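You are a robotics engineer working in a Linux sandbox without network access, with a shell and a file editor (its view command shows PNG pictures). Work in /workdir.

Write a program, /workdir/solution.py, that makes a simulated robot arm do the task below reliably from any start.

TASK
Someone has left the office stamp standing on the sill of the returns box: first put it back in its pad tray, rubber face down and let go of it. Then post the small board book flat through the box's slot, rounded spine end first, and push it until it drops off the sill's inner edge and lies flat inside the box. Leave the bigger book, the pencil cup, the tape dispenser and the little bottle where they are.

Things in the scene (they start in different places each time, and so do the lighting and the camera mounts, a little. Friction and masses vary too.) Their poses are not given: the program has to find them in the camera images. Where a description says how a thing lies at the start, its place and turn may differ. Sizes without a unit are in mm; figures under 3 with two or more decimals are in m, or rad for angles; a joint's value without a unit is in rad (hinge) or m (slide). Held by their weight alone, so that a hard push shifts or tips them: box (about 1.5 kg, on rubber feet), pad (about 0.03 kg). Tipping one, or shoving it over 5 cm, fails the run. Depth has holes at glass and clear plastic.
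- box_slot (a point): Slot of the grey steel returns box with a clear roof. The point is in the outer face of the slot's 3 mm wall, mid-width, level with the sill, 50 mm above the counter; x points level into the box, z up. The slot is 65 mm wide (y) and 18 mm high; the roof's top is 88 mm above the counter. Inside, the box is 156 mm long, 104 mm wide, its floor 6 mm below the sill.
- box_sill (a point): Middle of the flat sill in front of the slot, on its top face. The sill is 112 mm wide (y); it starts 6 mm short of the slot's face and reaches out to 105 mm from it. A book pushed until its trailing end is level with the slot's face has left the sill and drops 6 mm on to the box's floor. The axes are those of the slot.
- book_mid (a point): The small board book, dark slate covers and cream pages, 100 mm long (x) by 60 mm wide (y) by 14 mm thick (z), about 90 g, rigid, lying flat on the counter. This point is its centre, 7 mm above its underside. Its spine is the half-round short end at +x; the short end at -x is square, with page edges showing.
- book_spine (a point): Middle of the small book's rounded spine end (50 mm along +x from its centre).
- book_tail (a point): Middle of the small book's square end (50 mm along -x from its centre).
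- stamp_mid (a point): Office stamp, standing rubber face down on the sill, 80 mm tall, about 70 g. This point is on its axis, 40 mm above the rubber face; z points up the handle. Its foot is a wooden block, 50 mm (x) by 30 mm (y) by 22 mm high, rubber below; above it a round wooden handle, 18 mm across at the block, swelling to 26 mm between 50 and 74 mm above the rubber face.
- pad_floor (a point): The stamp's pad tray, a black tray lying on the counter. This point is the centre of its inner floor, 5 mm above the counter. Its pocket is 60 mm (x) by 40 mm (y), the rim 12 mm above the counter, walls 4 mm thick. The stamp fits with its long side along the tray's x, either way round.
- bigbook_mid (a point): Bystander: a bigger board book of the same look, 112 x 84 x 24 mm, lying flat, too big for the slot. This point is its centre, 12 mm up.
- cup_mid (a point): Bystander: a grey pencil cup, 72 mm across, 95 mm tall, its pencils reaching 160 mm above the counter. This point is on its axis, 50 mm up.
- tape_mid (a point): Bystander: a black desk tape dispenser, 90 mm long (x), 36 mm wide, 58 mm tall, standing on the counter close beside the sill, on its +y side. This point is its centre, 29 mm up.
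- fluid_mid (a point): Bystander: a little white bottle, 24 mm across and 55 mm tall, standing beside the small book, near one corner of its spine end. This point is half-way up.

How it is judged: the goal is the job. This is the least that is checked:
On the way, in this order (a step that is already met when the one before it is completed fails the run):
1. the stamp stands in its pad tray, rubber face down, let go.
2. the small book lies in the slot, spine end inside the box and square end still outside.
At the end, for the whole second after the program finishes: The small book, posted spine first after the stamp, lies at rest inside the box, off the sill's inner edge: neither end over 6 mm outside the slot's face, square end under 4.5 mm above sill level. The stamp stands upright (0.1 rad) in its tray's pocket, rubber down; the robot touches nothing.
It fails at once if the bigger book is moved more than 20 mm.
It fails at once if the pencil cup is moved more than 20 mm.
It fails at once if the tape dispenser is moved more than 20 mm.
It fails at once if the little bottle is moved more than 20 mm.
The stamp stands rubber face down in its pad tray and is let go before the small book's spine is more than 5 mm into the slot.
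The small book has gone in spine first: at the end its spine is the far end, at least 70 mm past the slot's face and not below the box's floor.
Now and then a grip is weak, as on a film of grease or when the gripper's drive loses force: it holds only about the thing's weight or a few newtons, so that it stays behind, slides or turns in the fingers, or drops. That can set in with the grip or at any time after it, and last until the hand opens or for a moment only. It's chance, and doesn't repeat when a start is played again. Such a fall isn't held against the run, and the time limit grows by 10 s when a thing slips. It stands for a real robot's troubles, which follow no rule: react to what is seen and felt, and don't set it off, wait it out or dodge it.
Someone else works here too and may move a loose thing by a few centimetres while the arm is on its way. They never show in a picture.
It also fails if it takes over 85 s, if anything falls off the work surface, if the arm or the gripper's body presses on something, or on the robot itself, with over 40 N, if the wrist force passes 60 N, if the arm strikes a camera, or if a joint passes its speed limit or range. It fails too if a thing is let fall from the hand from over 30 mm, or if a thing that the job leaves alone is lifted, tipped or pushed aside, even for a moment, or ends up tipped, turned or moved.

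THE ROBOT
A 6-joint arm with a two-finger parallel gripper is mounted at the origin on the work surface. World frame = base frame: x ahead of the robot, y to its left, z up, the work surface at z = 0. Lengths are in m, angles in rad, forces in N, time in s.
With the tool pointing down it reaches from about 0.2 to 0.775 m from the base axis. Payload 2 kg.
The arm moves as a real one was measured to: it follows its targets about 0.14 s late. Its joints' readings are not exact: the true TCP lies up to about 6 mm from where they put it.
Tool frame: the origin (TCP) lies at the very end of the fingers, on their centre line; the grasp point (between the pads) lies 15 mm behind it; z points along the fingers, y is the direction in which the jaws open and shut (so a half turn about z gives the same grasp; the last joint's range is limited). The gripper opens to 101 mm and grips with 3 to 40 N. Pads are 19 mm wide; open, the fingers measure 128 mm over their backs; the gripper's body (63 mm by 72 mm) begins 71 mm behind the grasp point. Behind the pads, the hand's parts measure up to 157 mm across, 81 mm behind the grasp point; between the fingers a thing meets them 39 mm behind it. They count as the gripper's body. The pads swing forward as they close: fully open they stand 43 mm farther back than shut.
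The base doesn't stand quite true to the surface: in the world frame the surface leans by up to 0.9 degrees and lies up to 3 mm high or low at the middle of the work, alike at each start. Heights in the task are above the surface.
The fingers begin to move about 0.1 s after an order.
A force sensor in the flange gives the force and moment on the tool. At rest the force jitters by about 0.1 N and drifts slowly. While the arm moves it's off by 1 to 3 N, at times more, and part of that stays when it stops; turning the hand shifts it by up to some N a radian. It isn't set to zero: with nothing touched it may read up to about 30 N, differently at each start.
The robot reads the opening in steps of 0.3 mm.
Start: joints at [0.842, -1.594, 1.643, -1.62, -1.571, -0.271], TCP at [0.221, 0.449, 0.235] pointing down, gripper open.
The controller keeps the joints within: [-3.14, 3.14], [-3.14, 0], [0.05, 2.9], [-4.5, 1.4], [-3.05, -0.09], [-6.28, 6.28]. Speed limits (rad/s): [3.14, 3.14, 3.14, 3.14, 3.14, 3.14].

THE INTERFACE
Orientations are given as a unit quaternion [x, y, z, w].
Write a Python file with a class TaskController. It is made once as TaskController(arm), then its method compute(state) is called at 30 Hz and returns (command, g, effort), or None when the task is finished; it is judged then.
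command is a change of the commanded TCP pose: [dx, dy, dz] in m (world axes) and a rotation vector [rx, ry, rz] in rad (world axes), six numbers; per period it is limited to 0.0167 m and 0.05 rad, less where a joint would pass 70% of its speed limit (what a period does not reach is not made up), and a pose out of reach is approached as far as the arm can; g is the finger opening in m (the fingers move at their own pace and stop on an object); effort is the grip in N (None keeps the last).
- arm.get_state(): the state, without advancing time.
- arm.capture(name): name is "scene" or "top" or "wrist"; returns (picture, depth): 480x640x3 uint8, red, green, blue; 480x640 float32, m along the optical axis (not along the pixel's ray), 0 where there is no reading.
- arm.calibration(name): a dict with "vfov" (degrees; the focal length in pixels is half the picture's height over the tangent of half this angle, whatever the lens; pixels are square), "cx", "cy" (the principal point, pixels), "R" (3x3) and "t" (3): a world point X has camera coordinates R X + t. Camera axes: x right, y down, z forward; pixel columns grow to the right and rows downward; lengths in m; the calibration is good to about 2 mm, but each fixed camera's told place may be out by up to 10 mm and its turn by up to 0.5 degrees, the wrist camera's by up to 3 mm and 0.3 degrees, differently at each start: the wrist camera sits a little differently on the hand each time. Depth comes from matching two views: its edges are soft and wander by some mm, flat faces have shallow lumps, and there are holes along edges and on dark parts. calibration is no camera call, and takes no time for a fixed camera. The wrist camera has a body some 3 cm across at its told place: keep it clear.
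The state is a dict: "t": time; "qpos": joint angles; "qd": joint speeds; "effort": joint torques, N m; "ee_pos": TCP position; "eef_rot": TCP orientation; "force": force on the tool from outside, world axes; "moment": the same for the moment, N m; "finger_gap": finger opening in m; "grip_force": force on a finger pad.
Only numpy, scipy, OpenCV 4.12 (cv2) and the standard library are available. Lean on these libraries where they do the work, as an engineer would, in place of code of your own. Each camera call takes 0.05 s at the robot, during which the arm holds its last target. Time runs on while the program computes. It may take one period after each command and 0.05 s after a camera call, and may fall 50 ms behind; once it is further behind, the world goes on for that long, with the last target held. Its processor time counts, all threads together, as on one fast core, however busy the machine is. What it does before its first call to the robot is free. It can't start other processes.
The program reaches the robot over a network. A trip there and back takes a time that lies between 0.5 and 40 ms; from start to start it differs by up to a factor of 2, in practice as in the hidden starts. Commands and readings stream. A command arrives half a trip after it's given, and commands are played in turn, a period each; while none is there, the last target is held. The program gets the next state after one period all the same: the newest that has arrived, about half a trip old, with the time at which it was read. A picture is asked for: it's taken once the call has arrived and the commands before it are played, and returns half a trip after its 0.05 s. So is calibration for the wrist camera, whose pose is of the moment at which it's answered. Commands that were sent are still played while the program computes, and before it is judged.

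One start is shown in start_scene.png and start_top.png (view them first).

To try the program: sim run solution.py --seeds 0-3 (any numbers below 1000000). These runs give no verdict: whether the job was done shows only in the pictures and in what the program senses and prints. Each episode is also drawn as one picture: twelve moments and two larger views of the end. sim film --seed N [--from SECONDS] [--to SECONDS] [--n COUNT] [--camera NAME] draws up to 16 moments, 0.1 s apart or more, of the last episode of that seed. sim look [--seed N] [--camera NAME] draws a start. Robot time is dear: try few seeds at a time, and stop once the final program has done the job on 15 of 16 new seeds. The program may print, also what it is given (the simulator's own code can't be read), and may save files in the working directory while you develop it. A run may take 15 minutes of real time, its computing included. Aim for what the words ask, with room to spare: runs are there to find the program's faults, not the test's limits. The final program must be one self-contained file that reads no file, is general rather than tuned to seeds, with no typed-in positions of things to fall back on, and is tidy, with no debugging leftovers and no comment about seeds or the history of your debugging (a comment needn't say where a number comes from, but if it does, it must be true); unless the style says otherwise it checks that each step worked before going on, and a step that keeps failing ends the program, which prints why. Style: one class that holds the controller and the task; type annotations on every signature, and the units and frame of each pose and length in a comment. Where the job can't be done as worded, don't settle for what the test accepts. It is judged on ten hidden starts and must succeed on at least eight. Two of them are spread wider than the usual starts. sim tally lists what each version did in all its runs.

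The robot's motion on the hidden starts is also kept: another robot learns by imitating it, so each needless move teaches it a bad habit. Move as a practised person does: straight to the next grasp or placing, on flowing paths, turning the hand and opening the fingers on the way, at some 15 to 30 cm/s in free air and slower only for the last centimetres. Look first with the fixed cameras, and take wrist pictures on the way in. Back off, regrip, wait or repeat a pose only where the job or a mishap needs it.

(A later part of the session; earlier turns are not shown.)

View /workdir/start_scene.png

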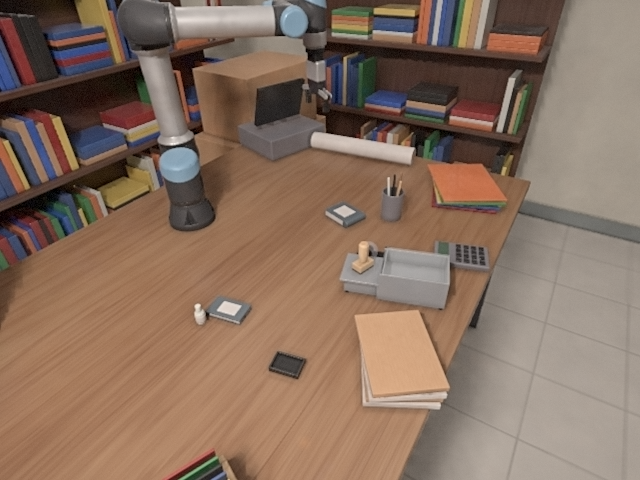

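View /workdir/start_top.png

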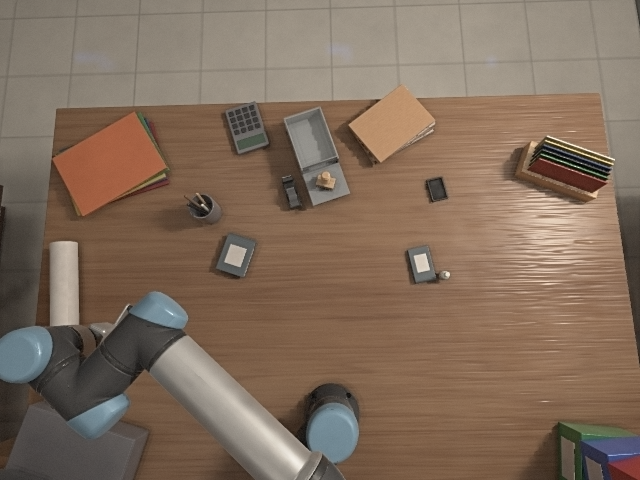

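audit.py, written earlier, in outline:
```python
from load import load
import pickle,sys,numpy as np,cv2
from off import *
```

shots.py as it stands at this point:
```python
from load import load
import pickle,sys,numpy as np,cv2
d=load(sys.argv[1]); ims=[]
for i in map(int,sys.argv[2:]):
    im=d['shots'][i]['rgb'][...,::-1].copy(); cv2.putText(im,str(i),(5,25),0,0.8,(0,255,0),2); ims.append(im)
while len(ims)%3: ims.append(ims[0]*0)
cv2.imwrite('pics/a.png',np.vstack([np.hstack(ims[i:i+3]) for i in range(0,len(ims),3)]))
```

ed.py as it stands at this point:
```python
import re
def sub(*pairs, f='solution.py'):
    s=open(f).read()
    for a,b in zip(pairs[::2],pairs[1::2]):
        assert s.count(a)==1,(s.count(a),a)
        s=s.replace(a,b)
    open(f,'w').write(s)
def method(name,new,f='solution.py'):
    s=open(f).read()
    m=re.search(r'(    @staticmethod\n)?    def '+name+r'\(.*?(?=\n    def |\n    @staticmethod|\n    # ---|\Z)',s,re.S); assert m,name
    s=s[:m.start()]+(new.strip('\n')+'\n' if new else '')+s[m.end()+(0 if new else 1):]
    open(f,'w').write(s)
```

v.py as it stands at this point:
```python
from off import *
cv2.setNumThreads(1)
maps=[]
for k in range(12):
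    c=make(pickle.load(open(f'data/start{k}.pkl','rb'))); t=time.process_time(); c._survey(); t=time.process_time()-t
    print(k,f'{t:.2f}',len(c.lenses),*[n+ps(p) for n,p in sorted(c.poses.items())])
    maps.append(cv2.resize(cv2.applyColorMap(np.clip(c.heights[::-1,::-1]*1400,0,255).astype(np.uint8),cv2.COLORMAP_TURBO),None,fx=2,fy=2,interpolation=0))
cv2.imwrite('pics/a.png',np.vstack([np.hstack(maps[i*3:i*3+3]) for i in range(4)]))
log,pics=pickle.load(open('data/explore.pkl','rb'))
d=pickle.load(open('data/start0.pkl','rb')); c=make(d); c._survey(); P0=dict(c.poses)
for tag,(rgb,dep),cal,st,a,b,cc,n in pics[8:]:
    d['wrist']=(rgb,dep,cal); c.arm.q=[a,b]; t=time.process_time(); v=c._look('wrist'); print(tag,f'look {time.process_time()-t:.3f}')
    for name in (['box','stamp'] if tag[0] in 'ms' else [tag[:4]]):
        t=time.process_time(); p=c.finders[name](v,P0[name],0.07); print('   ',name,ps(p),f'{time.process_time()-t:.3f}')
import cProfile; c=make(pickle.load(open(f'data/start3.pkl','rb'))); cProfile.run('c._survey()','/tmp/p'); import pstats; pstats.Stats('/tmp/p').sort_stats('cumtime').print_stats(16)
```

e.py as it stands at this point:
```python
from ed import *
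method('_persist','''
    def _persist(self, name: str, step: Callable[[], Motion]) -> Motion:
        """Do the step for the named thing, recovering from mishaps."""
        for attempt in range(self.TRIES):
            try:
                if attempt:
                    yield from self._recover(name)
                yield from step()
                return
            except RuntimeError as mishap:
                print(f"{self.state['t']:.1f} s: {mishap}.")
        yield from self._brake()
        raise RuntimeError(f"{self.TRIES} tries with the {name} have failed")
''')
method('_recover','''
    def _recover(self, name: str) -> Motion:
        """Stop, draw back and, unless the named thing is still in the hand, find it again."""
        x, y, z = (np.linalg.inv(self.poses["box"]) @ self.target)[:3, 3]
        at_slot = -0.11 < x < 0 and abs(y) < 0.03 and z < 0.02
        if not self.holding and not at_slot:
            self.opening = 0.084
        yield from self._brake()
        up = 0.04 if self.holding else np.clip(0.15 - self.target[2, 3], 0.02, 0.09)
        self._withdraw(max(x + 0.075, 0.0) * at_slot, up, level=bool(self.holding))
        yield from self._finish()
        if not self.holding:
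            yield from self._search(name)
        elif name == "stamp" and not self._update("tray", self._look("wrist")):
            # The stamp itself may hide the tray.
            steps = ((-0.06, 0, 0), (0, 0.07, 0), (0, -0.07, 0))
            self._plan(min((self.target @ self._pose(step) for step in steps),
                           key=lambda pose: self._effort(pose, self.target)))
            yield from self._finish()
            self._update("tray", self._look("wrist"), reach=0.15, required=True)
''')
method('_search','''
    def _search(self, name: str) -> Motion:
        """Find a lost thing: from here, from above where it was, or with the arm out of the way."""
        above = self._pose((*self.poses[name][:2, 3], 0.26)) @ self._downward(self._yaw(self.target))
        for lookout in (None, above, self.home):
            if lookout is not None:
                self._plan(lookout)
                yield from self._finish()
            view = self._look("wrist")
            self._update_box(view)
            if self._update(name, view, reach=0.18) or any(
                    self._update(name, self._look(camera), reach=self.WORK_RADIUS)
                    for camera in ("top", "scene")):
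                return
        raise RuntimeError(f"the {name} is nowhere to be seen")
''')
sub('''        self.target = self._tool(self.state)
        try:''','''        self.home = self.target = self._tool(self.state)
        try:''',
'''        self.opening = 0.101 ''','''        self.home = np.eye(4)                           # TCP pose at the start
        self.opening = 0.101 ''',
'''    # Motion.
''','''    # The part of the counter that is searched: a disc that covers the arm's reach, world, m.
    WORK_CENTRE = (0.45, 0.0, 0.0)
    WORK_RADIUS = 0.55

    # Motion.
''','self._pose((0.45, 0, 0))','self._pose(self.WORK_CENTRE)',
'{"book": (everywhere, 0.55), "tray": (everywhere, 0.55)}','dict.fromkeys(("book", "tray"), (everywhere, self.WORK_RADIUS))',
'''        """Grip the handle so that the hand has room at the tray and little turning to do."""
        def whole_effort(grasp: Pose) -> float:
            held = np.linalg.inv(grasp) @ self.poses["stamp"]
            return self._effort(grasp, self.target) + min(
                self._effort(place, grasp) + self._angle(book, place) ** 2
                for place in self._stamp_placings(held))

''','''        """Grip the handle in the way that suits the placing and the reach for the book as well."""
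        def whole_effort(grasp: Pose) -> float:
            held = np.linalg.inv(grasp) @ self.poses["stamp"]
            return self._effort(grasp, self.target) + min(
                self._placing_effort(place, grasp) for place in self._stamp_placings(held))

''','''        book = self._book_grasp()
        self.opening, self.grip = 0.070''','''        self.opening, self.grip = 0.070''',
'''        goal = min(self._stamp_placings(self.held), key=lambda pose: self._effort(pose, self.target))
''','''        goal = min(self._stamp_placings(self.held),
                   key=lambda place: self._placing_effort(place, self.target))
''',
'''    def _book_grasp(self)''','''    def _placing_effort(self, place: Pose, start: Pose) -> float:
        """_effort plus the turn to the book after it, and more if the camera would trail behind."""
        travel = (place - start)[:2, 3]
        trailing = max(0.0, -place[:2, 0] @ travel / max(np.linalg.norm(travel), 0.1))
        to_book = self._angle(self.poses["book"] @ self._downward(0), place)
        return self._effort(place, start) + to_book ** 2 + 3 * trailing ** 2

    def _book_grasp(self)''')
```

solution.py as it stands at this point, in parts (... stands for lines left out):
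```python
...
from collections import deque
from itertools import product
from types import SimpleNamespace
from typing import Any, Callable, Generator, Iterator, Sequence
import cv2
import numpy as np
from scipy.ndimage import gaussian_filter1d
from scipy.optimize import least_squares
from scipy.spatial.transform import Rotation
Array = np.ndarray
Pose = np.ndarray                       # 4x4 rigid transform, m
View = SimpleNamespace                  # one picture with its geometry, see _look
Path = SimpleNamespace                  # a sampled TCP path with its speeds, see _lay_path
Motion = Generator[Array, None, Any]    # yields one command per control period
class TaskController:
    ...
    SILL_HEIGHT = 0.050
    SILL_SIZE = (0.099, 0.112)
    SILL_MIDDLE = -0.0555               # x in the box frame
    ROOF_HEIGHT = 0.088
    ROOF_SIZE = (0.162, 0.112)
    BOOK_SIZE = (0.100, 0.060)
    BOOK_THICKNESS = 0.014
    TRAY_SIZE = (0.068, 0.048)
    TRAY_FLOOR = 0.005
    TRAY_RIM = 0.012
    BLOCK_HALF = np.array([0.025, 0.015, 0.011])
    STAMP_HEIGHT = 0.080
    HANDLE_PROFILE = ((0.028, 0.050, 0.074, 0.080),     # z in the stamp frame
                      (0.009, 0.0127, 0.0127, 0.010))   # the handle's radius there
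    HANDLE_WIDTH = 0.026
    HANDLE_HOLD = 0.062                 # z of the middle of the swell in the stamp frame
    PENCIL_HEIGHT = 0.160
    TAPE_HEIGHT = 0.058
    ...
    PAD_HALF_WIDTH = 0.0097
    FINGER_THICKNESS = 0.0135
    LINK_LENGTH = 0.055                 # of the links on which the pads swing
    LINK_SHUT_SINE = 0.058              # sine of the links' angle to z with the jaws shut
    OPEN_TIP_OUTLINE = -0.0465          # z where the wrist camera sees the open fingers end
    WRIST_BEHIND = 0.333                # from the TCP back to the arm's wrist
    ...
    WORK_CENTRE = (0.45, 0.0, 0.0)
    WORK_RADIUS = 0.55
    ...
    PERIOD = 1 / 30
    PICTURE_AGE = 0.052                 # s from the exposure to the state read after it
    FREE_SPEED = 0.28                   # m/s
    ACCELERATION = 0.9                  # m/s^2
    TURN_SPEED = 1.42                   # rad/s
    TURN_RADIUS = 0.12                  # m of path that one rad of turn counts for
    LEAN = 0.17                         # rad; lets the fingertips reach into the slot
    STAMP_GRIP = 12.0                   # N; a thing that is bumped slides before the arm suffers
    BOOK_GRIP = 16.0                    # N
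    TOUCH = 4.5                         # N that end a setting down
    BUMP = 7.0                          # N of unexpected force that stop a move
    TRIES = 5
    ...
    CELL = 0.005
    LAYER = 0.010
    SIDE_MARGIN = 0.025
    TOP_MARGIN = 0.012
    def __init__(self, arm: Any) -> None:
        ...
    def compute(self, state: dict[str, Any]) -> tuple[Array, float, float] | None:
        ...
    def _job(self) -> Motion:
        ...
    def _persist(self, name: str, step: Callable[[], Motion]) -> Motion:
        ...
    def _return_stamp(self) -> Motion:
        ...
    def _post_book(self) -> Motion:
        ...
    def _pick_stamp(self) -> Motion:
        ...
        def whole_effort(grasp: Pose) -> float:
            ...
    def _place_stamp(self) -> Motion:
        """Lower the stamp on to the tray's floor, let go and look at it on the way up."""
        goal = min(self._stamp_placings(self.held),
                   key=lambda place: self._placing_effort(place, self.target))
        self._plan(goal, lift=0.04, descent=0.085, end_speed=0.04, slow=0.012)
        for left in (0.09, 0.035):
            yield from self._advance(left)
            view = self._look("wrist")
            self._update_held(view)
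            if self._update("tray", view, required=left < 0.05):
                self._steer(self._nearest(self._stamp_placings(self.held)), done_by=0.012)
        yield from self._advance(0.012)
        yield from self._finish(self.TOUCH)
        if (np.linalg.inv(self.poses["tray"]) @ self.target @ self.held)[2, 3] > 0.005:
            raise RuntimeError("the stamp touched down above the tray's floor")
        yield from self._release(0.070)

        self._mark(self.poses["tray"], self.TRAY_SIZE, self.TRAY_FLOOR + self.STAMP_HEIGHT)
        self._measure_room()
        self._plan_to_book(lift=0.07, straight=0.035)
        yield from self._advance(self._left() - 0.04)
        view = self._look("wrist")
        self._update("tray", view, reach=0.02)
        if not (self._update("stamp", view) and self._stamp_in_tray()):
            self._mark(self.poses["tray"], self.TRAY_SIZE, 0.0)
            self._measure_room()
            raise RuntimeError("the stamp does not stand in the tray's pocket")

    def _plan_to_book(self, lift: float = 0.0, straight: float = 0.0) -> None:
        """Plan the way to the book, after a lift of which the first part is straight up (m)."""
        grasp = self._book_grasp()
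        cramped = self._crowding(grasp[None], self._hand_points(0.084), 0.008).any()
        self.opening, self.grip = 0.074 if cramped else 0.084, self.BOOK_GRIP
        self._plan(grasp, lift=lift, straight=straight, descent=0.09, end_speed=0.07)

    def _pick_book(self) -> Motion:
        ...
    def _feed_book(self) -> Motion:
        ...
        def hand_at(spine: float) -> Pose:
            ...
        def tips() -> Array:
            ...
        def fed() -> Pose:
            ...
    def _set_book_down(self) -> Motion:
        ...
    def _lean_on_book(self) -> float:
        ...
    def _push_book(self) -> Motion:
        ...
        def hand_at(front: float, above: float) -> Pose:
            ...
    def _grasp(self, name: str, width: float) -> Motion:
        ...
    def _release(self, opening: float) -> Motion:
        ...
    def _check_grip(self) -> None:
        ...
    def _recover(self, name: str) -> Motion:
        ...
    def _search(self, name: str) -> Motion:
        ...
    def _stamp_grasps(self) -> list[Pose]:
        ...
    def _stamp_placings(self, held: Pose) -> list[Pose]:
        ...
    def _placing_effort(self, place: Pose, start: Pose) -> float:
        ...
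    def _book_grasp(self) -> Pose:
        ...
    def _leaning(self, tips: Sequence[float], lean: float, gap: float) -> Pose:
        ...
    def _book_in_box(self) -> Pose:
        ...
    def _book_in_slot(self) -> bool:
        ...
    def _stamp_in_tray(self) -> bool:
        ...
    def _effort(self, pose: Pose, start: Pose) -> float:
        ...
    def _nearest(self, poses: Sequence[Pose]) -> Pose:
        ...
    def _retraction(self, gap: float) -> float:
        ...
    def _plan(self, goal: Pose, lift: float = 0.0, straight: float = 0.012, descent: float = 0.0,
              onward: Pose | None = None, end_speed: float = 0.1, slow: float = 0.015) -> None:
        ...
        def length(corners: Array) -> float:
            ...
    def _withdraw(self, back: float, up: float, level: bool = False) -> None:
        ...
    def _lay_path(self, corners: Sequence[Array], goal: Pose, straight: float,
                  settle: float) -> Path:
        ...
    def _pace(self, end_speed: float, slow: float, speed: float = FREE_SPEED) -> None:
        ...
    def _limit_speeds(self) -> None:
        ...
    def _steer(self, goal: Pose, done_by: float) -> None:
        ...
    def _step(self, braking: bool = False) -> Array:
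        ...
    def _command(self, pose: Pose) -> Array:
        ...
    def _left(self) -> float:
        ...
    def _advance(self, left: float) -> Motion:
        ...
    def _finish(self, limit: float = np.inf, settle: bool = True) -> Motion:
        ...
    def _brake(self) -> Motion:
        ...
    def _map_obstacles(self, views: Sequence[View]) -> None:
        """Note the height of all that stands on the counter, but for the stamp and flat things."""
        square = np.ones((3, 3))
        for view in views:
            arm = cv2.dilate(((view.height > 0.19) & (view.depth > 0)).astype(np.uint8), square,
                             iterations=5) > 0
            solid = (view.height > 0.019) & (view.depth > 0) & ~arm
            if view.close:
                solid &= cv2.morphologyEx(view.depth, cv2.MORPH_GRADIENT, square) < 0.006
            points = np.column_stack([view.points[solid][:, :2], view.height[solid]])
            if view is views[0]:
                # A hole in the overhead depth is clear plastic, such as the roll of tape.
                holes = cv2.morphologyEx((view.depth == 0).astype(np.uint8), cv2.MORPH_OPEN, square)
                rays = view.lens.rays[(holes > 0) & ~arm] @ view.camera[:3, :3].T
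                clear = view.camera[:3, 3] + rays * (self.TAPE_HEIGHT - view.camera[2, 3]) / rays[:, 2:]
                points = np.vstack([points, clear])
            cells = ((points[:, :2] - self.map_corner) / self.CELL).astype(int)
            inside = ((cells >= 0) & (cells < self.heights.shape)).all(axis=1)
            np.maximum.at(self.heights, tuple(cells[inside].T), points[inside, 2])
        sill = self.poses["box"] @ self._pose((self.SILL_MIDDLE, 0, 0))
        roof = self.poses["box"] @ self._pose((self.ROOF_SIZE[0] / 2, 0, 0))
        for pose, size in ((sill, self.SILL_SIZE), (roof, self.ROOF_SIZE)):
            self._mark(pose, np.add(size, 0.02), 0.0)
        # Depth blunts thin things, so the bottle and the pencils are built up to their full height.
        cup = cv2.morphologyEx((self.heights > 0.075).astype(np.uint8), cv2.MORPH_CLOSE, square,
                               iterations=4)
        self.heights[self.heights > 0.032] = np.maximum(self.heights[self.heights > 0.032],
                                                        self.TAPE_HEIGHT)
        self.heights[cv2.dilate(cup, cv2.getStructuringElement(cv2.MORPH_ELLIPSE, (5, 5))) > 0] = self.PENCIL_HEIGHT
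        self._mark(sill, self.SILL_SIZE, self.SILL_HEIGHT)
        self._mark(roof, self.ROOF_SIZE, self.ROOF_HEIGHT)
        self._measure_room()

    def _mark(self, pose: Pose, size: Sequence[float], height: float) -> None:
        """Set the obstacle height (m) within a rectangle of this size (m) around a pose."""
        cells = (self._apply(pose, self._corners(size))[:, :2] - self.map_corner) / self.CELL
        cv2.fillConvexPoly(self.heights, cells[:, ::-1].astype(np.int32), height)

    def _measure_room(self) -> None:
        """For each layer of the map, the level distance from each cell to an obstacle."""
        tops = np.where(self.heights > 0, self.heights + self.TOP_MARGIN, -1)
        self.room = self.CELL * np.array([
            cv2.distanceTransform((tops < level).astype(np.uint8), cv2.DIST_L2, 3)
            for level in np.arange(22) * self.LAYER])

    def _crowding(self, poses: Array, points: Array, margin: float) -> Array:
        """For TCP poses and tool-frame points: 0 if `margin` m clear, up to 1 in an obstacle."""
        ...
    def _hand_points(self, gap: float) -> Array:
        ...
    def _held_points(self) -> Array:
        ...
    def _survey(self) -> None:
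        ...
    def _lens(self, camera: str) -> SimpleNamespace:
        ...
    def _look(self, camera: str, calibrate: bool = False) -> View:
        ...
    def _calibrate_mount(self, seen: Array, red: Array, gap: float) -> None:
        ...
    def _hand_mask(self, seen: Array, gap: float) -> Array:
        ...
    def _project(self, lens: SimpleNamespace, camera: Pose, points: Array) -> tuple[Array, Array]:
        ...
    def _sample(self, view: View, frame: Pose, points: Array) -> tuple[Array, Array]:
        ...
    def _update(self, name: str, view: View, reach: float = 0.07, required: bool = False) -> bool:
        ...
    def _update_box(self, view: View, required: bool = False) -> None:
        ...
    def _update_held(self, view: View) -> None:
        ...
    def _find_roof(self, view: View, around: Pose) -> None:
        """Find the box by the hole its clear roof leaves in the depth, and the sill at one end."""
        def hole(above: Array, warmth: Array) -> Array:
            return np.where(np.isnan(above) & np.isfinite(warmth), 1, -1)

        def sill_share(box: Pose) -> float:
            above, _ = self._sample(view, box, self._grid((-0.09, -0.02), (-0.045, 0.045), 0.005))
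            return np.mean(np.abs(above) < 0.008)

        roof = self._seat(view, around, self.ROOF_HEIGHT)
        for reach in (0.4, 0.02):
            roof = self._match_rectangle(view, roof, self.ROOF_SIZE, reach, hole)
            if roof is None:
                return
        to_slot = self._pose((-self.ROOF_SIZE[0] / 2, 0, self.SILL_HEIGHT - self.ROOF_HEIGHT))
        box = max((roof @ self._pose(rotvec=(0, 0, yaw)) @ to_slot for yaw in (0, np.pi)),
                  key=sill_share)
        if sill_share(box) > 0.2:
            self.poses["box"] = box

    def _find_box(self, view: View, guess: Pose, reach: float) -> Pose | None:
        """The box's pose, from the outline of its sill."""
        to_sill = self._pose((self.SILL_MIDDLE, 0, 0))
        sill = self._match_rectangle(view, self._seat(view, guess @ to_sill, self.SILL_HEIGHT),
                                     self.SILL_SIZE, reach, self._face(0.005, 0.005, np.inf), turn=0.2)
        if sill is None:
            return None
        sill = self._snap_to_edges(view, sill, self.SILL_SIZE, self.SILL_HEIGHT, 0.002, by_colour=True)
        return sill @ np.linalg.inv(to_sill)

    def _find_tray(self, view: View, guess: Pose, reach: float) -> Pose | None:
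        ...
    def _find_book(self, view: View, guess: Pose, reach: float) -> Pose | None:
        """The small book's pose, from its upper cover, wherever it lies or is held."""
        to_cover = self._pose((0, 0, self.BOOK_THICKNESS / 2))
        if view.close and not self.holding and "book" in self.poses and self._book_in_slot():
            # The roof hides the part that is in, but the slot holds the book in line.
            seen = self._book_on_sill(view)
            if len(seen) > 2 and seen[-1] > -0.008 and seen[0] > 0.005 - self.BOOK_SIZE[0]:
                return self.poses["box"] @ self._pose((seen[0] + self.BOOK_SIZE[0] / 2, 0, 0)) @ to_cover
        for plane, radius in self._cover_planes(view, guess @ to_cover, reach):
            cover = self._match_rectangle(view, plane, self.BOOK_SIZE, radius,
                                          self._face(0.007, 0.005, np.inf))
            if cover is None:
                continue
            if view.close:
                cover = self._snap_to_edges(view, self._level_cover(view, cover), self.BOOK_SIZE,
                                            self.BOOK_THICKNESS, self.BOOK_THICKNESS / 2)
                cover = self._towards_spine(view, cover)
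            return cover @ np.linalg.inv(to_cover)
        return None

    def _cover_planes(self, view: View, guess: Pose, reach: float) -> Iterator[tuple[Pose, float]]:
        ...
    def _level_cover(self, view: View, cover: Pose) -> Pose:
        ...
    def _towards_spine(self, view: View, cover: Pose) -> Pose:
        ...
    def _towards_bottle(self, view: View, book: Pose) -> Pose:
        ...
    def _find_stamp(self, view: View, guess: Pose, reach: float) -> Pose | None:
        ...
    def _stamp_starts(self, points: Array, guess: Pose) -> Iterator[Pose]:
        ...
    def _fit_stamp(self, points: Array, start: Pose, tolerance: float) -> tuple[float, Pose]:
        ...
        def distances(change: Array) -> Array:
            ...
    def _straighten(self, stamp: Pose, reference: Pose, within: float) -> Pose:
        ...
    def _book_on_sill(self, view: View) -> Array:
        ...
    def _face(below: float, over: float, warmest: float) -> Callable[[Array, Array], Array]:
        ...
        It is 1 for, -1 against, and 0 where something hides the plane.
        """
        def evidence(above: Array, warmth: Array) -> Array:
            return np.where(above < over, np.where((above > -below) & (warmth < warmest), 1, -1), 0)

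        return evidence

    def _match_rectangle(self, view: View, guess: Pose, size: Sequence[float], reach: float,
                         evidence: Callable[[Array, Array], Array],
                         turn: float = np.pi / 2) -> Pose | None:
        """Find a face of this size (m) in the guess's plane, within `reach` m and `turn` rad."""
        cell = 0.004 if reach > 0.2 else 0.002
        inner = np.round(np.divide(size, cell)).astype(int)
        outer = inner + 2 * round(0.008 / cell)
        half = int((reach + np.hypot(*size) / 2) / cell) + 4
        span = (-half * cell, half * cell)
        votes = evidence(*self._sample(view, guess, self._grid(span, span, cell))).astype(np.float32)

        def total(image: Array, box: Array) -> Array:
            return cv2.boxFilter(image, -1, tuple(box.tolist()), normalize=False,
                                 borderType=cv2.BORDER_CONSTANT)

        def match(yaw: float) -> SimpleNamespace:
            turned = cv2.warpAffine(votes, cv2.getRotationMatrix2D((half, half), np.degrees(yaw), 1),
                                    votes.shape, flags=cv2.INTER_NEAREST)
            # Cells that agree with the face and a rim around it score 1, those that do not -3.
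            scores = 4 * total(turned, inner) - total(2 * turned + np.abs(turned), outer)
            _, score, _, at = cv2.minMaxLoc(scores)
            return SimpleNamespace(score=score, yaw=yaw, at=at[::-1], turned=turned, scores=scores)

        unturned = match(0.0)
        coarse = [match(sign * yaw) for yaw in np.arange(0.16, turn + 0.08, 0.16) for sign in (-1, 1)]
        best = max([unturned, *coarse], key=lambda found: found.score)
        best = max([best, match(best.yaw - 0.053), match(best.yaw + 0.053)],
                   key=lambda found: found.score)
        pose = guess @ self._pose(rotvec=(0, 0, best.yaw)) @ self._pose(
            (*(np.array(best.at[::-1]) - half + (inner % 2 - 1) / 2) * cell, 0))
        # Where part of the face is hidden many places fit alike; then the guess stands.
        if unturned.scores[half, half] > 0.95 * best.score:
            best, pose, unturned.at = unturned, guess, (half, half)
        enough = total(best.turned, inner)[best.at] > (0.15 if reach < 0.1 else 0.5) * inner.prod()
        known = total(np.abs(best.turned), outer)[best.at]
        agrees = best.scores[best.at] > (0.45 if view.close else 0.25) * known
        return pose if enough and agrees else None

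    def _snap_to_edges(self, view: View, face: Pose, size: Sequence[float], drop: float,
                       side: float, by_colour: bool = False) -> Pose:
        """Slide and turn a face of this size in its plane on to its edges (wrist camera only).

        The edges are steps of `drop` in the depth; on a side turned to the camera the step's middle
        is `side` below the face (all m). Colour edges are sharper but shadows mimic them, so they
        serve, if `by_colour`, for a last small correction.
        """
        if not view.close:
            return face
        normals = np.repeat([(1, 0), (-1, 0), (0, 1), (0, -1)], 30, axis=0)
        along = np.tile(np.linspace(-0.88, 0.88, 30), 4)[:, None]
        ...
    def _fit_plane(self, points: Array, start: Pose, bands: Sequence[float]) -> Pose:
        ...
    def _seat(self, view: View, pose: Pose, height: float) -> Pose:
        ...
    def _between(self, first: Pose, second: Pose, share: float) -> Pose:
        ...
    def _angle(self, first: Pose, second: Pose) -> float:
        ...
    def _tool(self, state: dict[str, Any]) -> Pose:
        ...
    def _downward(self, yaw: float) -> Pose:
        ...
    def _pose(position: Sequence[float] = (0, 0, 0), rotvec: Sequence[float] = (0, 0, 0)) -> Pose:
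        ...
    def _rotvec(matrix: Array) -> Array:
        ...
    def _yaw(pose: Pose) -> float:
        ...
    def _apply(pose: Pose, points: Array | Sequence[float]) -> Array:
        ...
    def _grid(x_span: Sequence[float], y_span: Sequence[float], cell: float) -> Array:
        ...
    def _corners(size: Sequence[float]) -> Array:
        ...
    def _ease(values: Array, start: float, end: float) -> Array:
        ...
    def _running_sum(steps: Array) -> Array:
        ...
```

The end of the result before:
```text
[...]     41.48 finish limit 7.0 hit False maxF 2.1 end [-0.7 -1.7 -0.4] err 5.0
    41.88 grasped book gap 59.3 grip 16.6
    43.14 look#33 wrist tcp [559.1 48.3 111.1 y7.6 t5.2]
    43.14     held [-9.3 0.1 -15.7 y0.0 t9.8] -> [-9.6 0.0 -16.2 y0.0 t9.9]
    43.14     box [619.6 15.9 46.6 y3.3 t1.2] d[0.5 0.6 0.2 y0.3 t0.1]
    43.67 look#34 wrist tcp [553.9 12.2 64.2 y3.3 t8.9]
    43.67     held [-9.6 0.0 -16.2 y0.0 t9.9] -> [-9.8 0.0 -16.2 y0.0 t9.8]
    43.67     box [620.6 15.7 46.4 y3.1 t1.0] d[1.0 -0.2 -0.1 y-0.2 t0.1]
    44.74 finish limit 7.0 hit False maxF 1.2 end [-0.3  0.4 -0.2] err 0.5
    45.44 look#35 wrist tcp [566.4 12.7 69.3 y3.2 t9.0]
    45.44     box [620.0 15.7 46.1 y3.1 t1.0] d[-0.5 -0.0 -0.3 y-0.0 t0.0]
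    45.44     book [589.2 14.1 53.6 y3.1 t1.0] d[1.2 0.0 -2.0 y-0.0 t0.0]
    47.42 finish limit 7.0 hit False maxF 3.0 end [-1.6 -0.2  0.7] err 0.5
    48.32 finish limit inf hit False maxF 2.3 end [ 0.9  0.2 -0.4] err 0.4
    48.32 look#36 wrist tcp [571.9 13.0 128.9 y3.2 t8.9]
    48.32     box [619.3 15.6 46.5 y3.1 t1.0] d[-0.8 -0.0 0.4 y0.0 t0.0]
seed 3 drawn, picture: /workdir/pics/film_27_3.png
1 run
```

```bash
cd /workdir; cat > v5.py <<'E'
from audit import *
rows=[]
def tr(frame,ev,arg):
    if frame.f_code.co_name!='_match_rectangle': return None
    def loc(f,e,a):
        if e=='return' and a is not None:
            L=f.f_locals; b=L['best']; T=L['total']; i,o=L['inner'],L['outer']; A=np.abs(b.turned)
            rows.append((L['size'],b.scores[b.at]/T(A,o)[b.at],T(b.turned,i)[b.at]/i.prod(),(T(A,o)[b.at]-T(A,i)[b.at])/(o.prod()-i.prod()),np.linalg.norm((a-L['guess'])[:3,3]),tag))
        return loc
    return loc
for key in sys.argv[1:]:
    d=load(key)
    for i,sh in enumerate(d['shots']):
        if i<2 or sh['name']!='wrist': continue
        c,v=replay(d,i); T=v.tool[:3,3]; tag=f'{key}#{i}'; sys.settrace(tr)
        if c.holding=='book': c._update_held(v)
        for n in ('box','tray','book'):
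            if n!=c.holding and np.linalg.norm((c.poses[n][:3,3]-T)[:2])<0.17 and (n=='box' or i>3) and (n!='tray' or c.holding=='stamp'): c.finders[n](v,c.poses[n],0.04 if n=='box' else 0.18 if (key,i) in (('r14260',27),('r14260',30)) else 0.07)
        sys.settrace(None)
for size in (TC.SILL_SIZE,TC.TRAY_SIZE,TC.BOOK_SIZE):
    R=[r for r in rows if r[0]==size]; print(size,len(R))
    show={r for k in (1,2,3) for r in sorted(R,key=lambda r:r[k])[:6]}|{r for r in R if r[4]>0.03}
    for r in sorted(show,key=lambda r:r[3]): print('  agree %.2f inner %.2f ring %.2f moved %.3f %s'%r[1:])
E
python3 v5.py r37456 r73326 r14260 r95568 r56476 r37460 r51808 r87376 r15995 r29672;  python3 shots.py r14260 8 11 15 27 29 30
```

View /workdir/pics/a.png

```text
(0.099, 0.112) 66
  agree 0.90 inner 0.36 ring 0.39 moved 0.001 r95568#11
  agree 0.81 inner 0.35 ring 0.40 moved 0.001 r87376#9
  agree 0.96 inner 0.53 ring 0.40 moved 0.001 r14260#33
  agree 0.92 inner 0.37 ring 0.41 moved 0.001 r51808#14
  agree 0.93 inner 0.37 ring 0.41 moved 0.001 r37460#11
  agree 0.94 inner 0.38 ring 0.41 moved 0.001 r15995#11
  agree 0.83 inner 0.35 ring 0.42 moved 0.000 r87376#11
  agree 0.86 inner 0.36 ring 0.44 moved 0.000 r37456#11
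  agree 0.85 inner 0.34 ring 0.44 moved 0.001 r29672#9
  agree 0.85 inner 0.31 ring 0.47 moved 0.001 r14260#35
  agree 0.80 inner 0.37 ring 0.50 moved 0.001 r14260#34
  agree 0.83 inner 0.64 ring 0.82 moved 0.010 r15995#2
  agree 0.80 inner 0.63 ring 0.83 moved 0.004 r29672#2
  agree 0.81 inner 0.68 ring 0.85 moved 0.011 r73326#2
(0.068, 0.048) 24
  agree 0.94 inner 0.68 ring 0.41 moved 0.093 r14260#11
  agree 0.88 inner 0.29 ring 0.44 moved 0.001 r14260#13
  agree 0.80 inner 0.30 ring 0.48 moved 0.106 r14260#8
  agree 0.63 inner 0.41 ring 0.56 moved 0.001 r14260#9
  agree 0.88 inner 0.39 ring 0.58 moved 0.005 r15995#5
  agree 0.83 inner 0.52 ring 0.60 moved 0.022 r87376#5
  agree 0.85 inner 0.39 ring 0.67 moved 0.003 r14260#23
  agree 0.76 inner 0.33 ring 0.68 moved 0.009 r14260#22
  agree 0.90 inner 0.40 ring 0.74 moved 0.005 r95568#5
  agree 0.82 inner 0.93 ring 0.76 moved 0.005 r95568#4
  agree 0.51 inner 0.97 ring 0.99 moved 0.016 r14260#12
(0.1, 0.06) 59
  agree 0.77 inner 0.78 ring 0.16 moved 0.168 r14260#29
  agree 0.97 inner 0.77 ring 0.29 moved 0.001 r14260#33
  agree 0.96 inner 0.88 ring 0.37 moved 0.001 r37460#9
  agree 0.97 inner 0.77 ring 0.38 moved 0.001 r14260#34
  agree 0.94 inner 0.86 ring 0.42 moved 0.001 r15995#9
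  agree 0.98 inner 0.85 ring 0.42 moved 0.000 r73326#9
  agree 0.60 inner 0.78 ring 0.47 moved 0.041 r15995#12
  agree 0.59 inner 0.77 ring 0.47 moved 0.063 r95568#12
  agree 0.61 inner 0.79 ring 0.48 moved 0.040 r29672#12
  agree 0.58 inner 0.78 ring 0.48 moved 0.010 r56476#12
  agree 0.61 inner 0.77 ring 0.48 moved 0.070 r37456#12
  agree 0.60 inner 0.80 ring 0.48 moved 0.035 r73326#12
  agree 0.59 inner 0.75 ring 0.48 moved 0.019 r14260#36
  agree 0.63 inner 0.79 ring 0.49 moved 0.042 r37460#12
  agree 0.95 inner 0.69 ring 0.59 moved 0.007 r95568#7
  agree 0.61 inner 0.81 ring 0.67 moved 0.012 r14260#27
```

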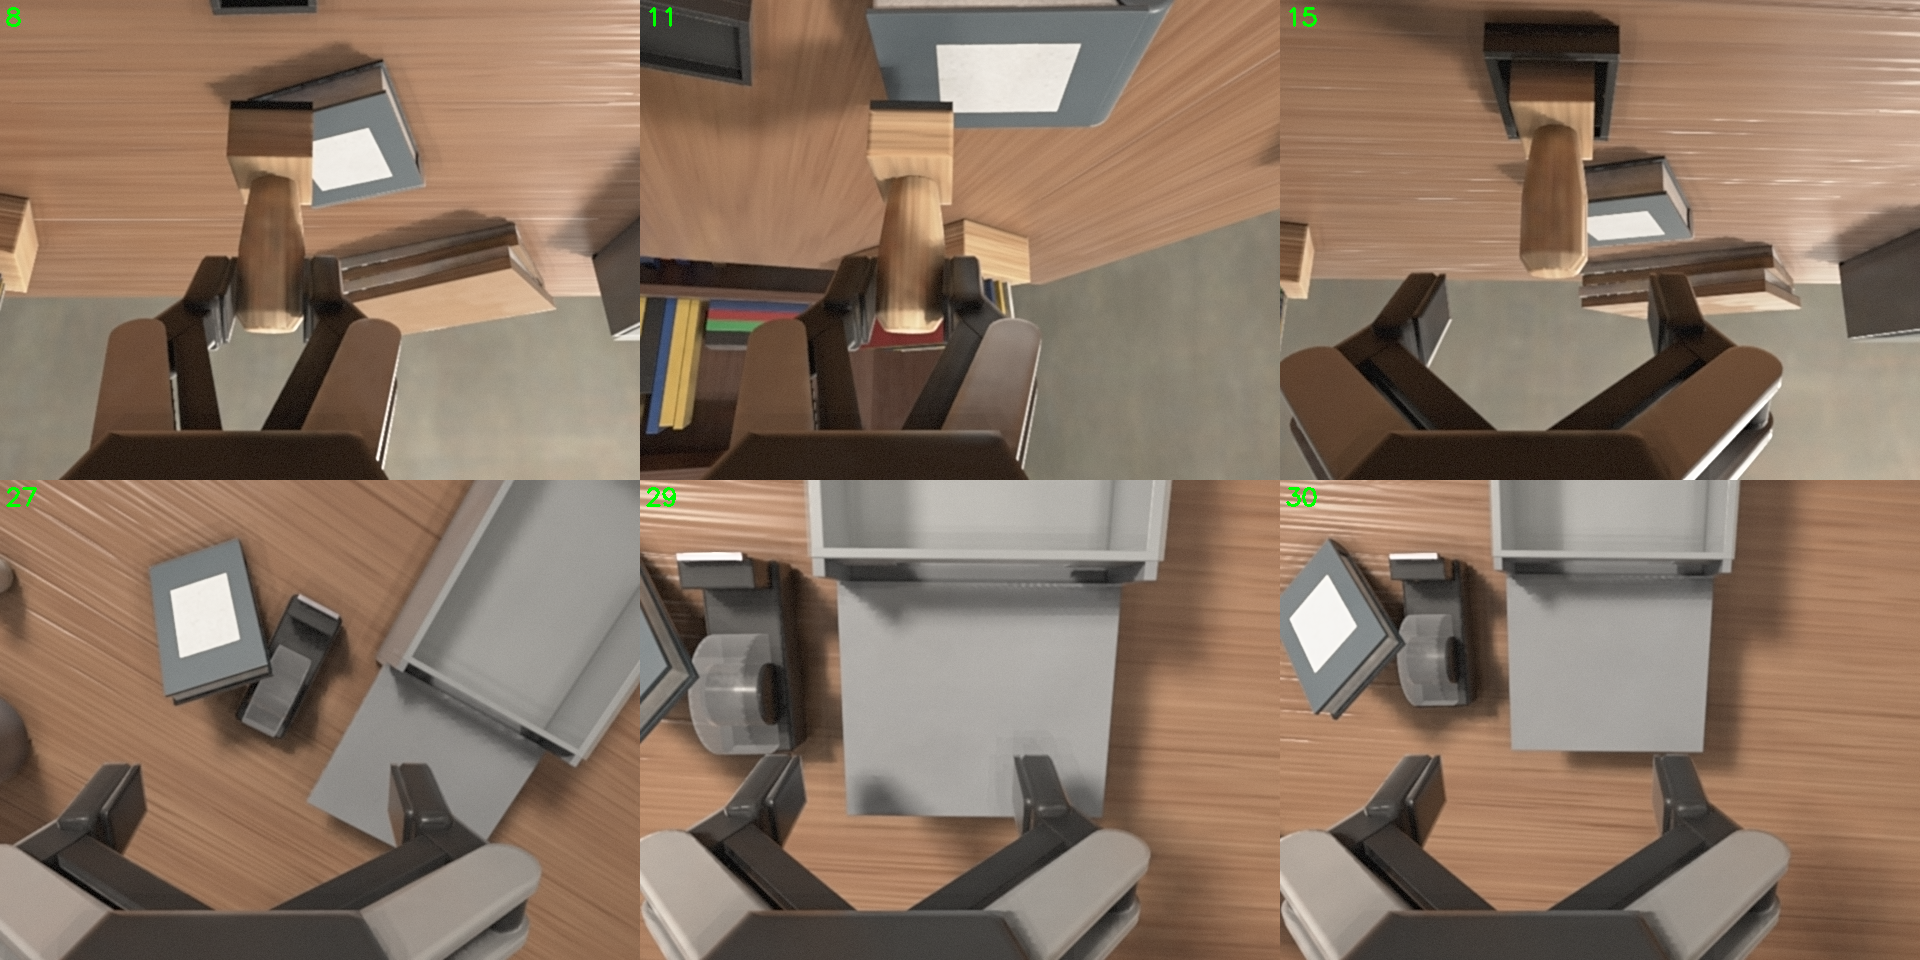

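```bash
cd /workdir; cat > e.py <<'E'
from ed import *
method('_match_rectangle','''
    def _match_rectangle(self, view: View, guess: Pose, size: Sequence[float], reach: float,
                         evidence: Callable[[Array, Array], Array], turn: float = np.pi / 2,
                         agreement: float = 0.5) -> Pose | None:
        """Find a face of this size (m) in the guess's plane, within `reach` m and `turn` rad.

        Cells that agree with the face and a rim around it score 1, those that do not -3. A match
        needs enough of both in sight and a mean score of `agreement` (half that from afar).
        """
        cell = 0.004 if reach > 0.3 else 0.002
        inner = np.round(np.divide(size, cell)).astype(int)
        outer = inner + 2 * round(0.008 / cell)
        half = int((reach + np.hypot(*size) / 2) / cell) + 4
        span = (-half * cell, half * cell)
        votes = evidence(*self._sample(view, guess, self._grid(span, span, cell))).astype(np.float32)
        within = cv2.circle(np.zeros(votes.shape, np.uint8), (half, half), round(reach / cell), 1, -1)

        def total(image: Array, box: Array) -> Array:
            return cv2.boxFilter(image, -1, tuple(box.tolist()), normalize=False,
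                                 borderType=cv2.BORDER_CONSTANT)

        def match(yaw: float) -> SimpleNamespace:
            turning = cv2.getRotationMatrix2D((half, half), np.degrees(yaw), 1)
            turned = cv2.warpAffine(votes, turning, votes.shape, flags=cv2.INTER_NEAREST)
            scores = 4 * total(turned, inner) - total(2 * turned + np.abs(turned), outer)
            _, score, _, at = cv2.minMaxLoc(scores, within)
            return SimpleNamespace(score=score, yaw=yaw, at=at[::-1], turned=turned, scores=scores)

        unturned = match(0.0)
        yaws = np.arange(0.16, turn + 0.08, 0.16)
        best = max([unturned, *map(match, [*yaws, *-yaws])], key=lambda found: found.score)
        best = max([best, match(best.yaw - 0.053), match(best.yaw + 0.053)],
                   key=lambda found: found.score)
        shift = (np.array(best.at[::-1]) - half + (inner % 2 - 1) / 2) * cell
        pose = guess @ self._pose(rotvec=(0, 0, best.yaw)) @ self._pose((*shift, 0))
        # Where part of the face is hidden many places fit alike; then the guess stands.
        if unturned.scores[half, half] > 0.95 * best.score:
            best, pose, unturned.at = unturned, guess, (half, half)
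        face = total(best.turned, inner)[best.at] / inner.prod()
        seen = total(np.abs(best.turned), outer)[best.at]
        rim = (seen - total(np.abs(best.turned), inner)[best.at]) / (outer.prod() - inner.prod())
        in_sight = (face > 0.15 and rim > 0.22) if reach < 0.1 else (face > 0.5 and rim > 0.5)
        agrees = best.scores[best.at] > seen * agreement * (1 if view.close else 0.5)
        return pose if in_sight and agrees else None
''')
sub('self._face(0.007, 0.005, np.inf))','self._face(0.007, 0.005, np.inf), agreement=0.72)',
'''        self._mark(self.poses["tray"], self.TRAY_SIZE, self.TRAY_FLOOR + self.STAMP_HEIGHT)
        self._measure_room()
        self._plan_to_book(lift''','''        self._plan_to_book(lift''',
'''        self._update("tray", view, reach=0.02)
        if not (self._update("stamp", view) and self._stamp_in_tray()):
            self._mark(self.poses["tray"], self.TRAY_SIZE, 0.0)
            self._measure_room()
''','''        self.poses["tray"] = self._seat(view, self.poses["tray"], self.TRAY_FLOOR)
        if not (self._update("stamp", view) and self._stamp_in_tray()):
''',
'''        grasp = self._book_grasp()
        cramped''','''        self._measure_room(with_stamp=True)
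        grasp = self._book_grasp()
        cramped''',
'''        self.opening, self.grip = 0.070''','''        self._measure_room(with_stamp=False)
        self.opening, self.grip = 0.070''',
'''        self._mark(roof, self.ROOF_SIZE, self.ROOF_HEIGHT)
        self._measure_room()
''','''        self._mark(roof, self.ROOF_SIZE, self.ROOF_HEIGHT)
''',
'''            self._update_box(view)
            if self._update(name, view, reach=0.18) or any(''','''            self._update_box(view)
            self._update("tray", view)
            if self._update(name, view, reach=0.18) or any(''',
'''"""_effort plus the turn to the book after it, and more if the camera would trail behind."""''','''"""_effort plus the turn on to the book, and more if the camera trails or sits low."""''',
'to_book ** 2 + 3 * trailing ** 2','to_book ** 2 + 3 * trailing ** 2 - 10 * place[2, 0]')
method('_mark','''
    def _mark(self, heights: Array, pose: Pose, size: Sequence[float], height: float) -> None:
        """Set a map to a height (m) within a rectangle of this size (m) around a pose."""
        cells = (self._apply(pose, self._corners(size))[:, :2] - self.map_corner) / self.CELL
        cv2.fillConvexPoly(heights, cells[:, ::-1].astype(np.int32), height)
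''')
sub('''    def _measure_room(self) -> None:
        """For each layer of the map, the level distance from each cell to an obstacle."""
        tops = np.where(self.heights > 0, self.heights + self.TOP_MARGIN, -1)
''','''    def _measure_room(self, with_stamp: bool) -> None:
        """For each layer of the map, the level distance from each cell to an obstacle."""
        heights = self.heights.copy()
        if with_stamp:
            self._mark(heights, self.poses["tray"], self.TRAY_SIZE, self.TRAY_FLOOR + self.STAMP_HEIGHT)
        tops = np.where(heights > 0, heights + self.TOP_MARGIN, -1)
''','self._mark(pose, np.add','self._mark(self.heights, pose, np.add','self._mark(sill,','self._mark(self.heights, sill,','self._mark(roof,','self._mark(self.heights, roof,')
E
python3 e.py;  OMP_NUM_THREADS=1 python3 v.py | head -12 | cut -c1-60; . ./inj.sh; inj "{}" "{'stamp':(0,0.009,0),'book':(0,0.005,0)}" 5 | grep -v 'look#\|   box\|   held' | cut -c1-150;  inj "{'stamp':0.0,'ticks':14,'book':2.0}" "{}" 1 | grep -v '   box\|   held' | cut -c1-150
```

```text
0 0.23 2 book[522.0 392.0 7.0 yaw 180.0 tilt 0.0] box[541.5 
1 0.29 2 book[355.9 302.7 7.0 yaw 167.8 tilt 0.0] box[546.5 
2 0.30 2 book[447.2 -260.0 7.0 yaw 103.6 tilt 0.0] box[626.1
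3 0.30 2 book[594.4 311.6 7.0 yaw 140.3 tilt 0.0] box[622.9 
4 0.28 2 book[340.7 318.1 7.0 yaw -134.2 tilt 0.0] box[509.7
5 0.26 2 book[571.1 -212.7 7.0 yaw -161.7 tilt 0.0] box[638.
6 0.32 2 book[519.3 366.2 7.0 yaw 91.7 tilt 0.0] box[517.5 7
7 0.27 2 book[470.0 -248.0 7.0 yaw 180.0 tilt 0.0] box[511.2
8 0.34 2 book[554.0 336.0 7.0 yaw 180.0 tilt 0.0] box[556.4 
9 0.27 2 book[636.9 -248.2 7.0 yaw -131.1 tilt 0.0] box[561.
10 0.28 2 book[647.4 182.3 7.0 yaw 88.3 tilt 0.0] box[468.2 
11 0.29 2 book[611.3 313.2 7.0 yaw 140.3 tilt 0.0] box[669.7
seed 5: ran (22.71 s, 0.13 s of it while the program computed)
  peaks (forces smoothed over 0.04 s; joint_speed as a share of its limit): {'wrist_N': 18.86, 'joint_speed': 0.45}
  printed:
    6.5 s: the stamp does not stand in the tray's pocket.
    14.8 s: the wrist camera does not show the tray where it should be.
    16.5 s: the wrist camera does not show the tray where it should be.
    19.6 s: the wrist camera does not show the tray where it should be.
    21.3 s: the wrist camera does not show the tray where it should be.
    Giving up: 5 tries with the stamp have failed.
    log r56476
    2.01     stamp [584.7 112.5 46.9 y10.3 t1.2] d[-2.2 1.8 -1.5 y10.2 t1.2]
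    2.54     stamp [585.8 113.0 46.8 y12.3 t1.1] d[1.2 0.3 -0.0 y1.9 t0.1]
    3.08 finish limit 7.0 hit False maxF 2.0 end [-0.1  1.5 -1.4] err 6.7
    3.64 grasped stamp gap 25.2 grip 13.6
    4.61     tray [484.7 318.3 -1.0 y-21.7 t1.3] d[-4.2 3.4 -6.0 y-3.4 t1.3]
    5.14     tray [484.2 318.6 -0.7 y-21.4 t1.3] d[-0.6 0.0 0.3 y0.3 t0.1]
    6.08 finish limit 4.5 hit True maxF 22.1 end [-0.7 -1.2  6.9] err 1.2
    6.54     stamp [486.4 324.3 8.6 y-22.4 t47.2] d[-0.5 -3.5 5.5 y-0.9 t48.4]
    6.54 RECOVER
    7.44 finish limit inf hit False maxF 2.6 end [-0.7 -0.2  0.9] err 0.4
    7.44     tray [484.4 319.8 -0.7 y-21.7 t1.3] d[-0.2 1.2 0.4 y-0.3 t0.0]
    7.44     stamp [476.4 300.6 22.7 y-22.3 t78.9] d[-0.1 -7.2 28.4 y-0.8 t53.9]
    8.73     stamp [477.4 303.2 22.8 y-22.0 t78.7] d[0.0 -0.4 -2.7 y1.0 t0.5]
    10.67     stamp [476.6 305.2 22.7 y-21.9 t78.5] d[-1.5 -0.3 -1.5 y-1.5 t0.3]
    11.20 finish limit 7.0 hit False maxF 1.3 end [ 0.7 -0.4 -0.7] err 6.9
    11.77 grasped stamp gap 24.9 grip 12.6
    13.80     tray NOT FOUND
    14.77     tray NOT FOUND
    14.77 RECOVER
    15.53 finish limit inf hit False maxF 2.0 end [-0.5  0.2 -1. ] err 0.6
    15.53     tray NOT FOUND
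    16.53 finish limit inf hit False maxF 1.9 end [ 0.5 -0.4  0.2] err 0.5
    16.53     tray NOT FOUND
    16.53 RECOVER
    17.27 finish limit inf hit False maxF 1.6 end [ 0.1  1.  -0.5] err 0.4
    17.27     tray NOT FOUND
    18.27 finish limit inf hit False maxF 1.7 end [-0.2 -0.3 -0.7] err 0.5
    18.27     tray [486.8 321.0 1.1 y-21.8 t1.4] d[1.8 1.9 1.9 y-0.1 t0.5]
    19.13     tray NOT FOUND
    19.57     tray NOT FOUND
    19.57 RECOVER
    20.33 finish limit inf hit False maxF 1.3 end [-0.4 -0.4 -0.2] err 0.6
    20.33     tray NOT FOUND
    21.33 finish limit inf hit False maxF 1.6 end [0.8 0.5 0.1] err 0.5
    21.33     tray NOT FOUND
seed 5 drawn, picture: /workdir/pics/film_28_5.png
1 run
seed 1: ran (42.02 s, 0.38 s of it while the program computed)
  peaks (forces smoothed over 0.04 s; joint_speed as a share of its limit): {'wrist_N': 5.4, 'joint_speed': 0.69}
  printed:
    4.9 s: the stamp slipped out of the fingers.
    8.0 s: the hand would have to turn too far at the last moment.
    12.6 s: the fingers closed to 0 mm on the stamp.
    17.8 s: the hand would have to turn too far at the last moment.
    29.0 s: the book does not lie in the slot where it was left.
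    32.1 s: the book slipped out of the fingers.
    Done: the stamp is in its tray and the book is in the box.
    log r37456
    0.00 look#0 top tcp [221.0 448.5 235.0 y63.8 t0.0]
    0.00 look#1 wrist tcp [221.0 448.5 235.0 y63.8 t0.0]
    2.42 look#2 wrist tcp [525.9 3.6 187.8 y46.3 t0.0]
    2.42     stamp [571.9 -71.6 48.3 y-65.0 t1.2] d[12.1 -1.8 -1.6 y1.5 t1.2]
    3.02 look#3 wrist tcp [569.6 -63.5 141.2 y45.0 t0.8]
    3.02     stamp [572.7 -71.5 48.9 y-65.7 t1.1] d[0.3 0.7 0.6 y-0.7 t0.1]
    3.56 finish limit 7.0 hit False maxF 1.3 end [ 0.1  0.  -1.2] err 5.9
    4.12 grasped stamp gap 25.2 grip 13.2
    4.12 INJECT drop
    4.86 RECOVER
    5.56 finish limit inf hit False maxF 1.4 end [1.1 0.  0.3] err 0.6
    5.56 look#4 wrist tcp [576.7 73.0 169.1 y72.9 t0.7]
    5.56     tray NOT FOUND
    5.56     stamp [681.5 -164.1 17.8 y126.2 t82.9] d[203.4 -28.8 -90.5 y176.1 t83.7]
    8.00 look#5 wrist tcp [663.3 -116.0 99.6 y-174.8 t36.8]
    8.00     stamp [616.7 -72.6 65.6 y-57.4 t84.9] d[58.2 106.1 -15.3 y-75.1 t15.5]
    8.00 RECOVER
    9.66 finish limit inf hit False maxF 2.1 end [-0.8  0.5 -0.2] err 79.7
    9.66 look#6 wrist tcp [654.1 -131.1 122.9 y-163.8 t40.5]
    9.66     tray NOT FOUND
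    9.66     stamp [575.7 -71.4 49.3 y-65.1 t1.2] d[5.7 -19.5 39.2 y67.3 t84.1]
    10.63 look#7 wrist tcp [570.5 -96.2 139.1 y-156.7 t18.7]
    10.63     stamp [575.1 -71.3 48.9 y-64.7 t1.2] d[-0.3 -0.4 -0.4 y0.4 t0.1]
    11.30 look#8 wrist tcp [508.2 -70.5 112.9 y-150.2 t2.3]
    11.30     stamp [574.5 -71.1 48.6 y-65.2 t1.0] d[-0.4 -0.5 -0.3 y-0.5 t0.2]
    11.83 finish limit 7.0 hit False maxF 1.8 end [ 0.6 -0.4 -0.1] err 74.7
    12.60 RECOVER
    14.13 finish limit inf hit False maxF 5.1 end [-0.4  0.5 -0.5] err 0.5
    14.13 look#9 wrist tcp [574.6 -70.6 149.8 y-150.0 t1.0]
    14.13     tray [592.6 276.9 -1.7 y94.7 t1.0] d[11.3 3.9 -6.7 y94.7 t1.0]
    14.13     stamp [574.4 -71.0 48.7 y-65.8 t1.0] d[-0.2 -0.0 0.1 y-0.6 t0.1]
    14.13 look#10 wrist tcp [574.8 -70.6 149.9 y-150.0 t1.0]
    14.13     stamp [574.4 -70.9 48.8 y-65.9 t1.0] d[-0.1 0.1 0.1 y-0.1 t0.0]
    15.14 look#11 wrist tcp [575.0 -70.4 140.1 y167.3 t1.0]
    15.14     stamp [574.3 -71.6 48.8 y-66.3 t1.1] d[0.6 -0.4 -0.0 y-0.3 t0.1]
    15.68 finish limit 7.0 hit False maxF 1.9 end [ 0.1  0.7 -1.8] err 6.6
    16.25 grasped stamp gap 25.2 grip 13.2
    17.78 look#12 wrist tcp [568.6 229.7 124.5 y147.8 t1.0]
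    17.78     tray [582.0 274.3 -1.8 y3.2 t1.3] d[-1.7 10.8 -0.3 y-91.5 t0.4]
    17.78 RECOVER
    18.65 finish limit inf hit False maxF 1.5 end [-0.  -0.6 -0.5] err 0.5
    18.65 look#13 wrist tcp [582.7 257.7 153.4 y146.3 t1.0]
    18.65     tray [582.4 274.8 -1.6 y2.8 t1.4] d[0.5 0.5 0.2 y-0.5 t0.0]
    19.59 look#14 wrist tcp [582.8 270.7 144.7 y104.3 t0.8]
    19.59     tray [581.2 274.5 -1.4 y3.5 t1.4] d[-1.2 -0.2 0.2 y0.7 t0.1]
    20.26 look#15 wrist tcp [582.4 275.3 92.0 y61.1 t1.4]
    20.26     tray [580.9 275.2 -2.1 y2.9 t1.4] d[-0.3 0.8 -0.7 y-0.5 t0.1]
    21.20 finish limit 4.5 hit False maxF 0.8 end [ 0.4  0.4 -0.4] err 0.4
    21.67 look#16 wrist tcp [581.5 276.0 63.6 y59.7 t1.4]
    21.67     stamp [581.3 275.1 -2.6 y-177.3 t1.4] d[-0.6 0.1 -1.1 y-0.2 t0.0]
    23.73 look#17 wrist tcp [468.6 -210.4 81.5 y101.3 t9.1]
    23.73     book [451.4 -274.8 8.9 y102.5 t1.0] d[-1.1 3.4 1.9 y-1.1 t1.0]
    24.33 look#18 wrist tcp [452.2 -271.5 29.7 y102.7 t9.4]
    24.33     book [452.3 -275.3 9.0 y102.7 t1.0] d[-0.6 -0.8 0.2 y0.2 t0.1]
    24.81 finish limit 7.0 hit False maxF 1.8 end [ 1.1  0.7 -0.9] err 5.0
    25.21 grasped book gap 59.3 grip 15.9
    26.57 look#19 wrist tcp [540.6 -100.8 85.4 y27.3 t8.8]
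    27.11 look#20 wrist tcp [562.6 -55.8 65.1 y18.0 t8.9]
    27.22 INJECT drop
    28.28 finish limit 7.0 hit False maxF 5.5 end [-1.  -1.4  5.2] err 0.5
    28.98 look#21 wrist tcp [584.7 -47.9 70.4 y18.1 t8.9]
    28.98     book [587.9 -47.0 54.9 y18.4 t1.1] d[-27.0 0.0 -2.0 y0.3 t0.1]
    28.98 RECOVER
    29.98 finish limit inf hit False maxF 1.4 end [-0.2 -0.  -0.6] err 0.5
    29.98 look#22 wrist tcp [566.4 -53.8 149.6 y18.1 t8.8]
    29.98     tray NOT FOUND
    29.98     book [587.5 -47.1 54.9 y18.4 t1.1] d[-0.4 0.0 0.0 y0.1 t0.0]
    30.23 look#23 wrist tcp [568.6 -53.1 147.7 y18.1 t8.9]
    30.23     book [587.3 -47.2 54.7 y18.1 t1.1] d[-0.2 -0.0 -0.2 y-0.3 t0.0]
    30.86 look#24 wrist tcp [588.6 -46.7 76.2 y18.3 t8.7]
    30.86     book [587.8 -46.9 54.6 y18.4 t1.1] d[0.5 0.1 -0.2 y0.3 t0.0]
    31.37 finish limit 7.0 hit False maxF 1.0 end [0.4 0.9 0.3] err 3.7
    31.70 grasped book gap 59.3 grip 16.1
    32.07 RECOVER
    32.90 finish limit inf hit False maxF 2.9 end [0.3 0.7 1. ] err 0.5
    32.90 look#25 wrist tcp [586.3 -45.3 149.5 y18.2 t8.8]
    32.90     tray NOT FOUND
    32.90     book [586.9 -46.7 55.1 y18.2 t1.1] d[0.2 0.3 -26.4 y-0.1 t0.1]
    33.16 look#26 wrist tcp [586.6 -45.4 147.9 y18.2 t8.8]
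    33.16     book [587.1 -46.5 54.5 y18.0 t1.1] d[0.3 0.1 -0.6 y-0.2 t0.0]
    33.80 look#27 wrist tcp [588.5 -46.1 76.9 y18.1 t8.7]
    33.80     book [587.1 -46.7 55.4 y18.5 t1.1] d[-0.1 -0.2 0.9 y0.5 t0.0]
    34.27 finish limit 7.0 hit False maxF 1.2 end [-0.8 -0.2 -0.2] err 4.8
    34.60 grasped book gap 59.3 grip 15.8
    35.27 look#28 wrist tcp [578.3 -43.6 111.7 y18.1 t8.8]
    35.83 look#29 wrist tcp [562.6 -55.2 64.2 y18.0 t8.8]
    37.14 finish limit 7.0 hit False maxF 1.2 end [ 0.   0.  -0.2] err 0.6
    37.84 look#30 wrist tcp [585.5 -47.6 70.4 y18.1 t8.8]
    37.84     book [615.7 -37.8 53.9 y18.0 t1.1] d[1.1 -0.3 -1.9 y0.0 t0.1]
    39.67 finish limit 7.0 hit False maxF 2.7 end [-1.5 -0.4  0.9] err 0.6
    40.58 finish limit inf hit False maxF 3.2 end [ 0.6 -0.4 -1. ] err 0.5
    40.58 look#31 wrist tcp [588.7 -46.6 129.4 y18.1 t8.7]
seed 1 drawn, picture: /workdir/pics/film_29_1.png
1 run
```

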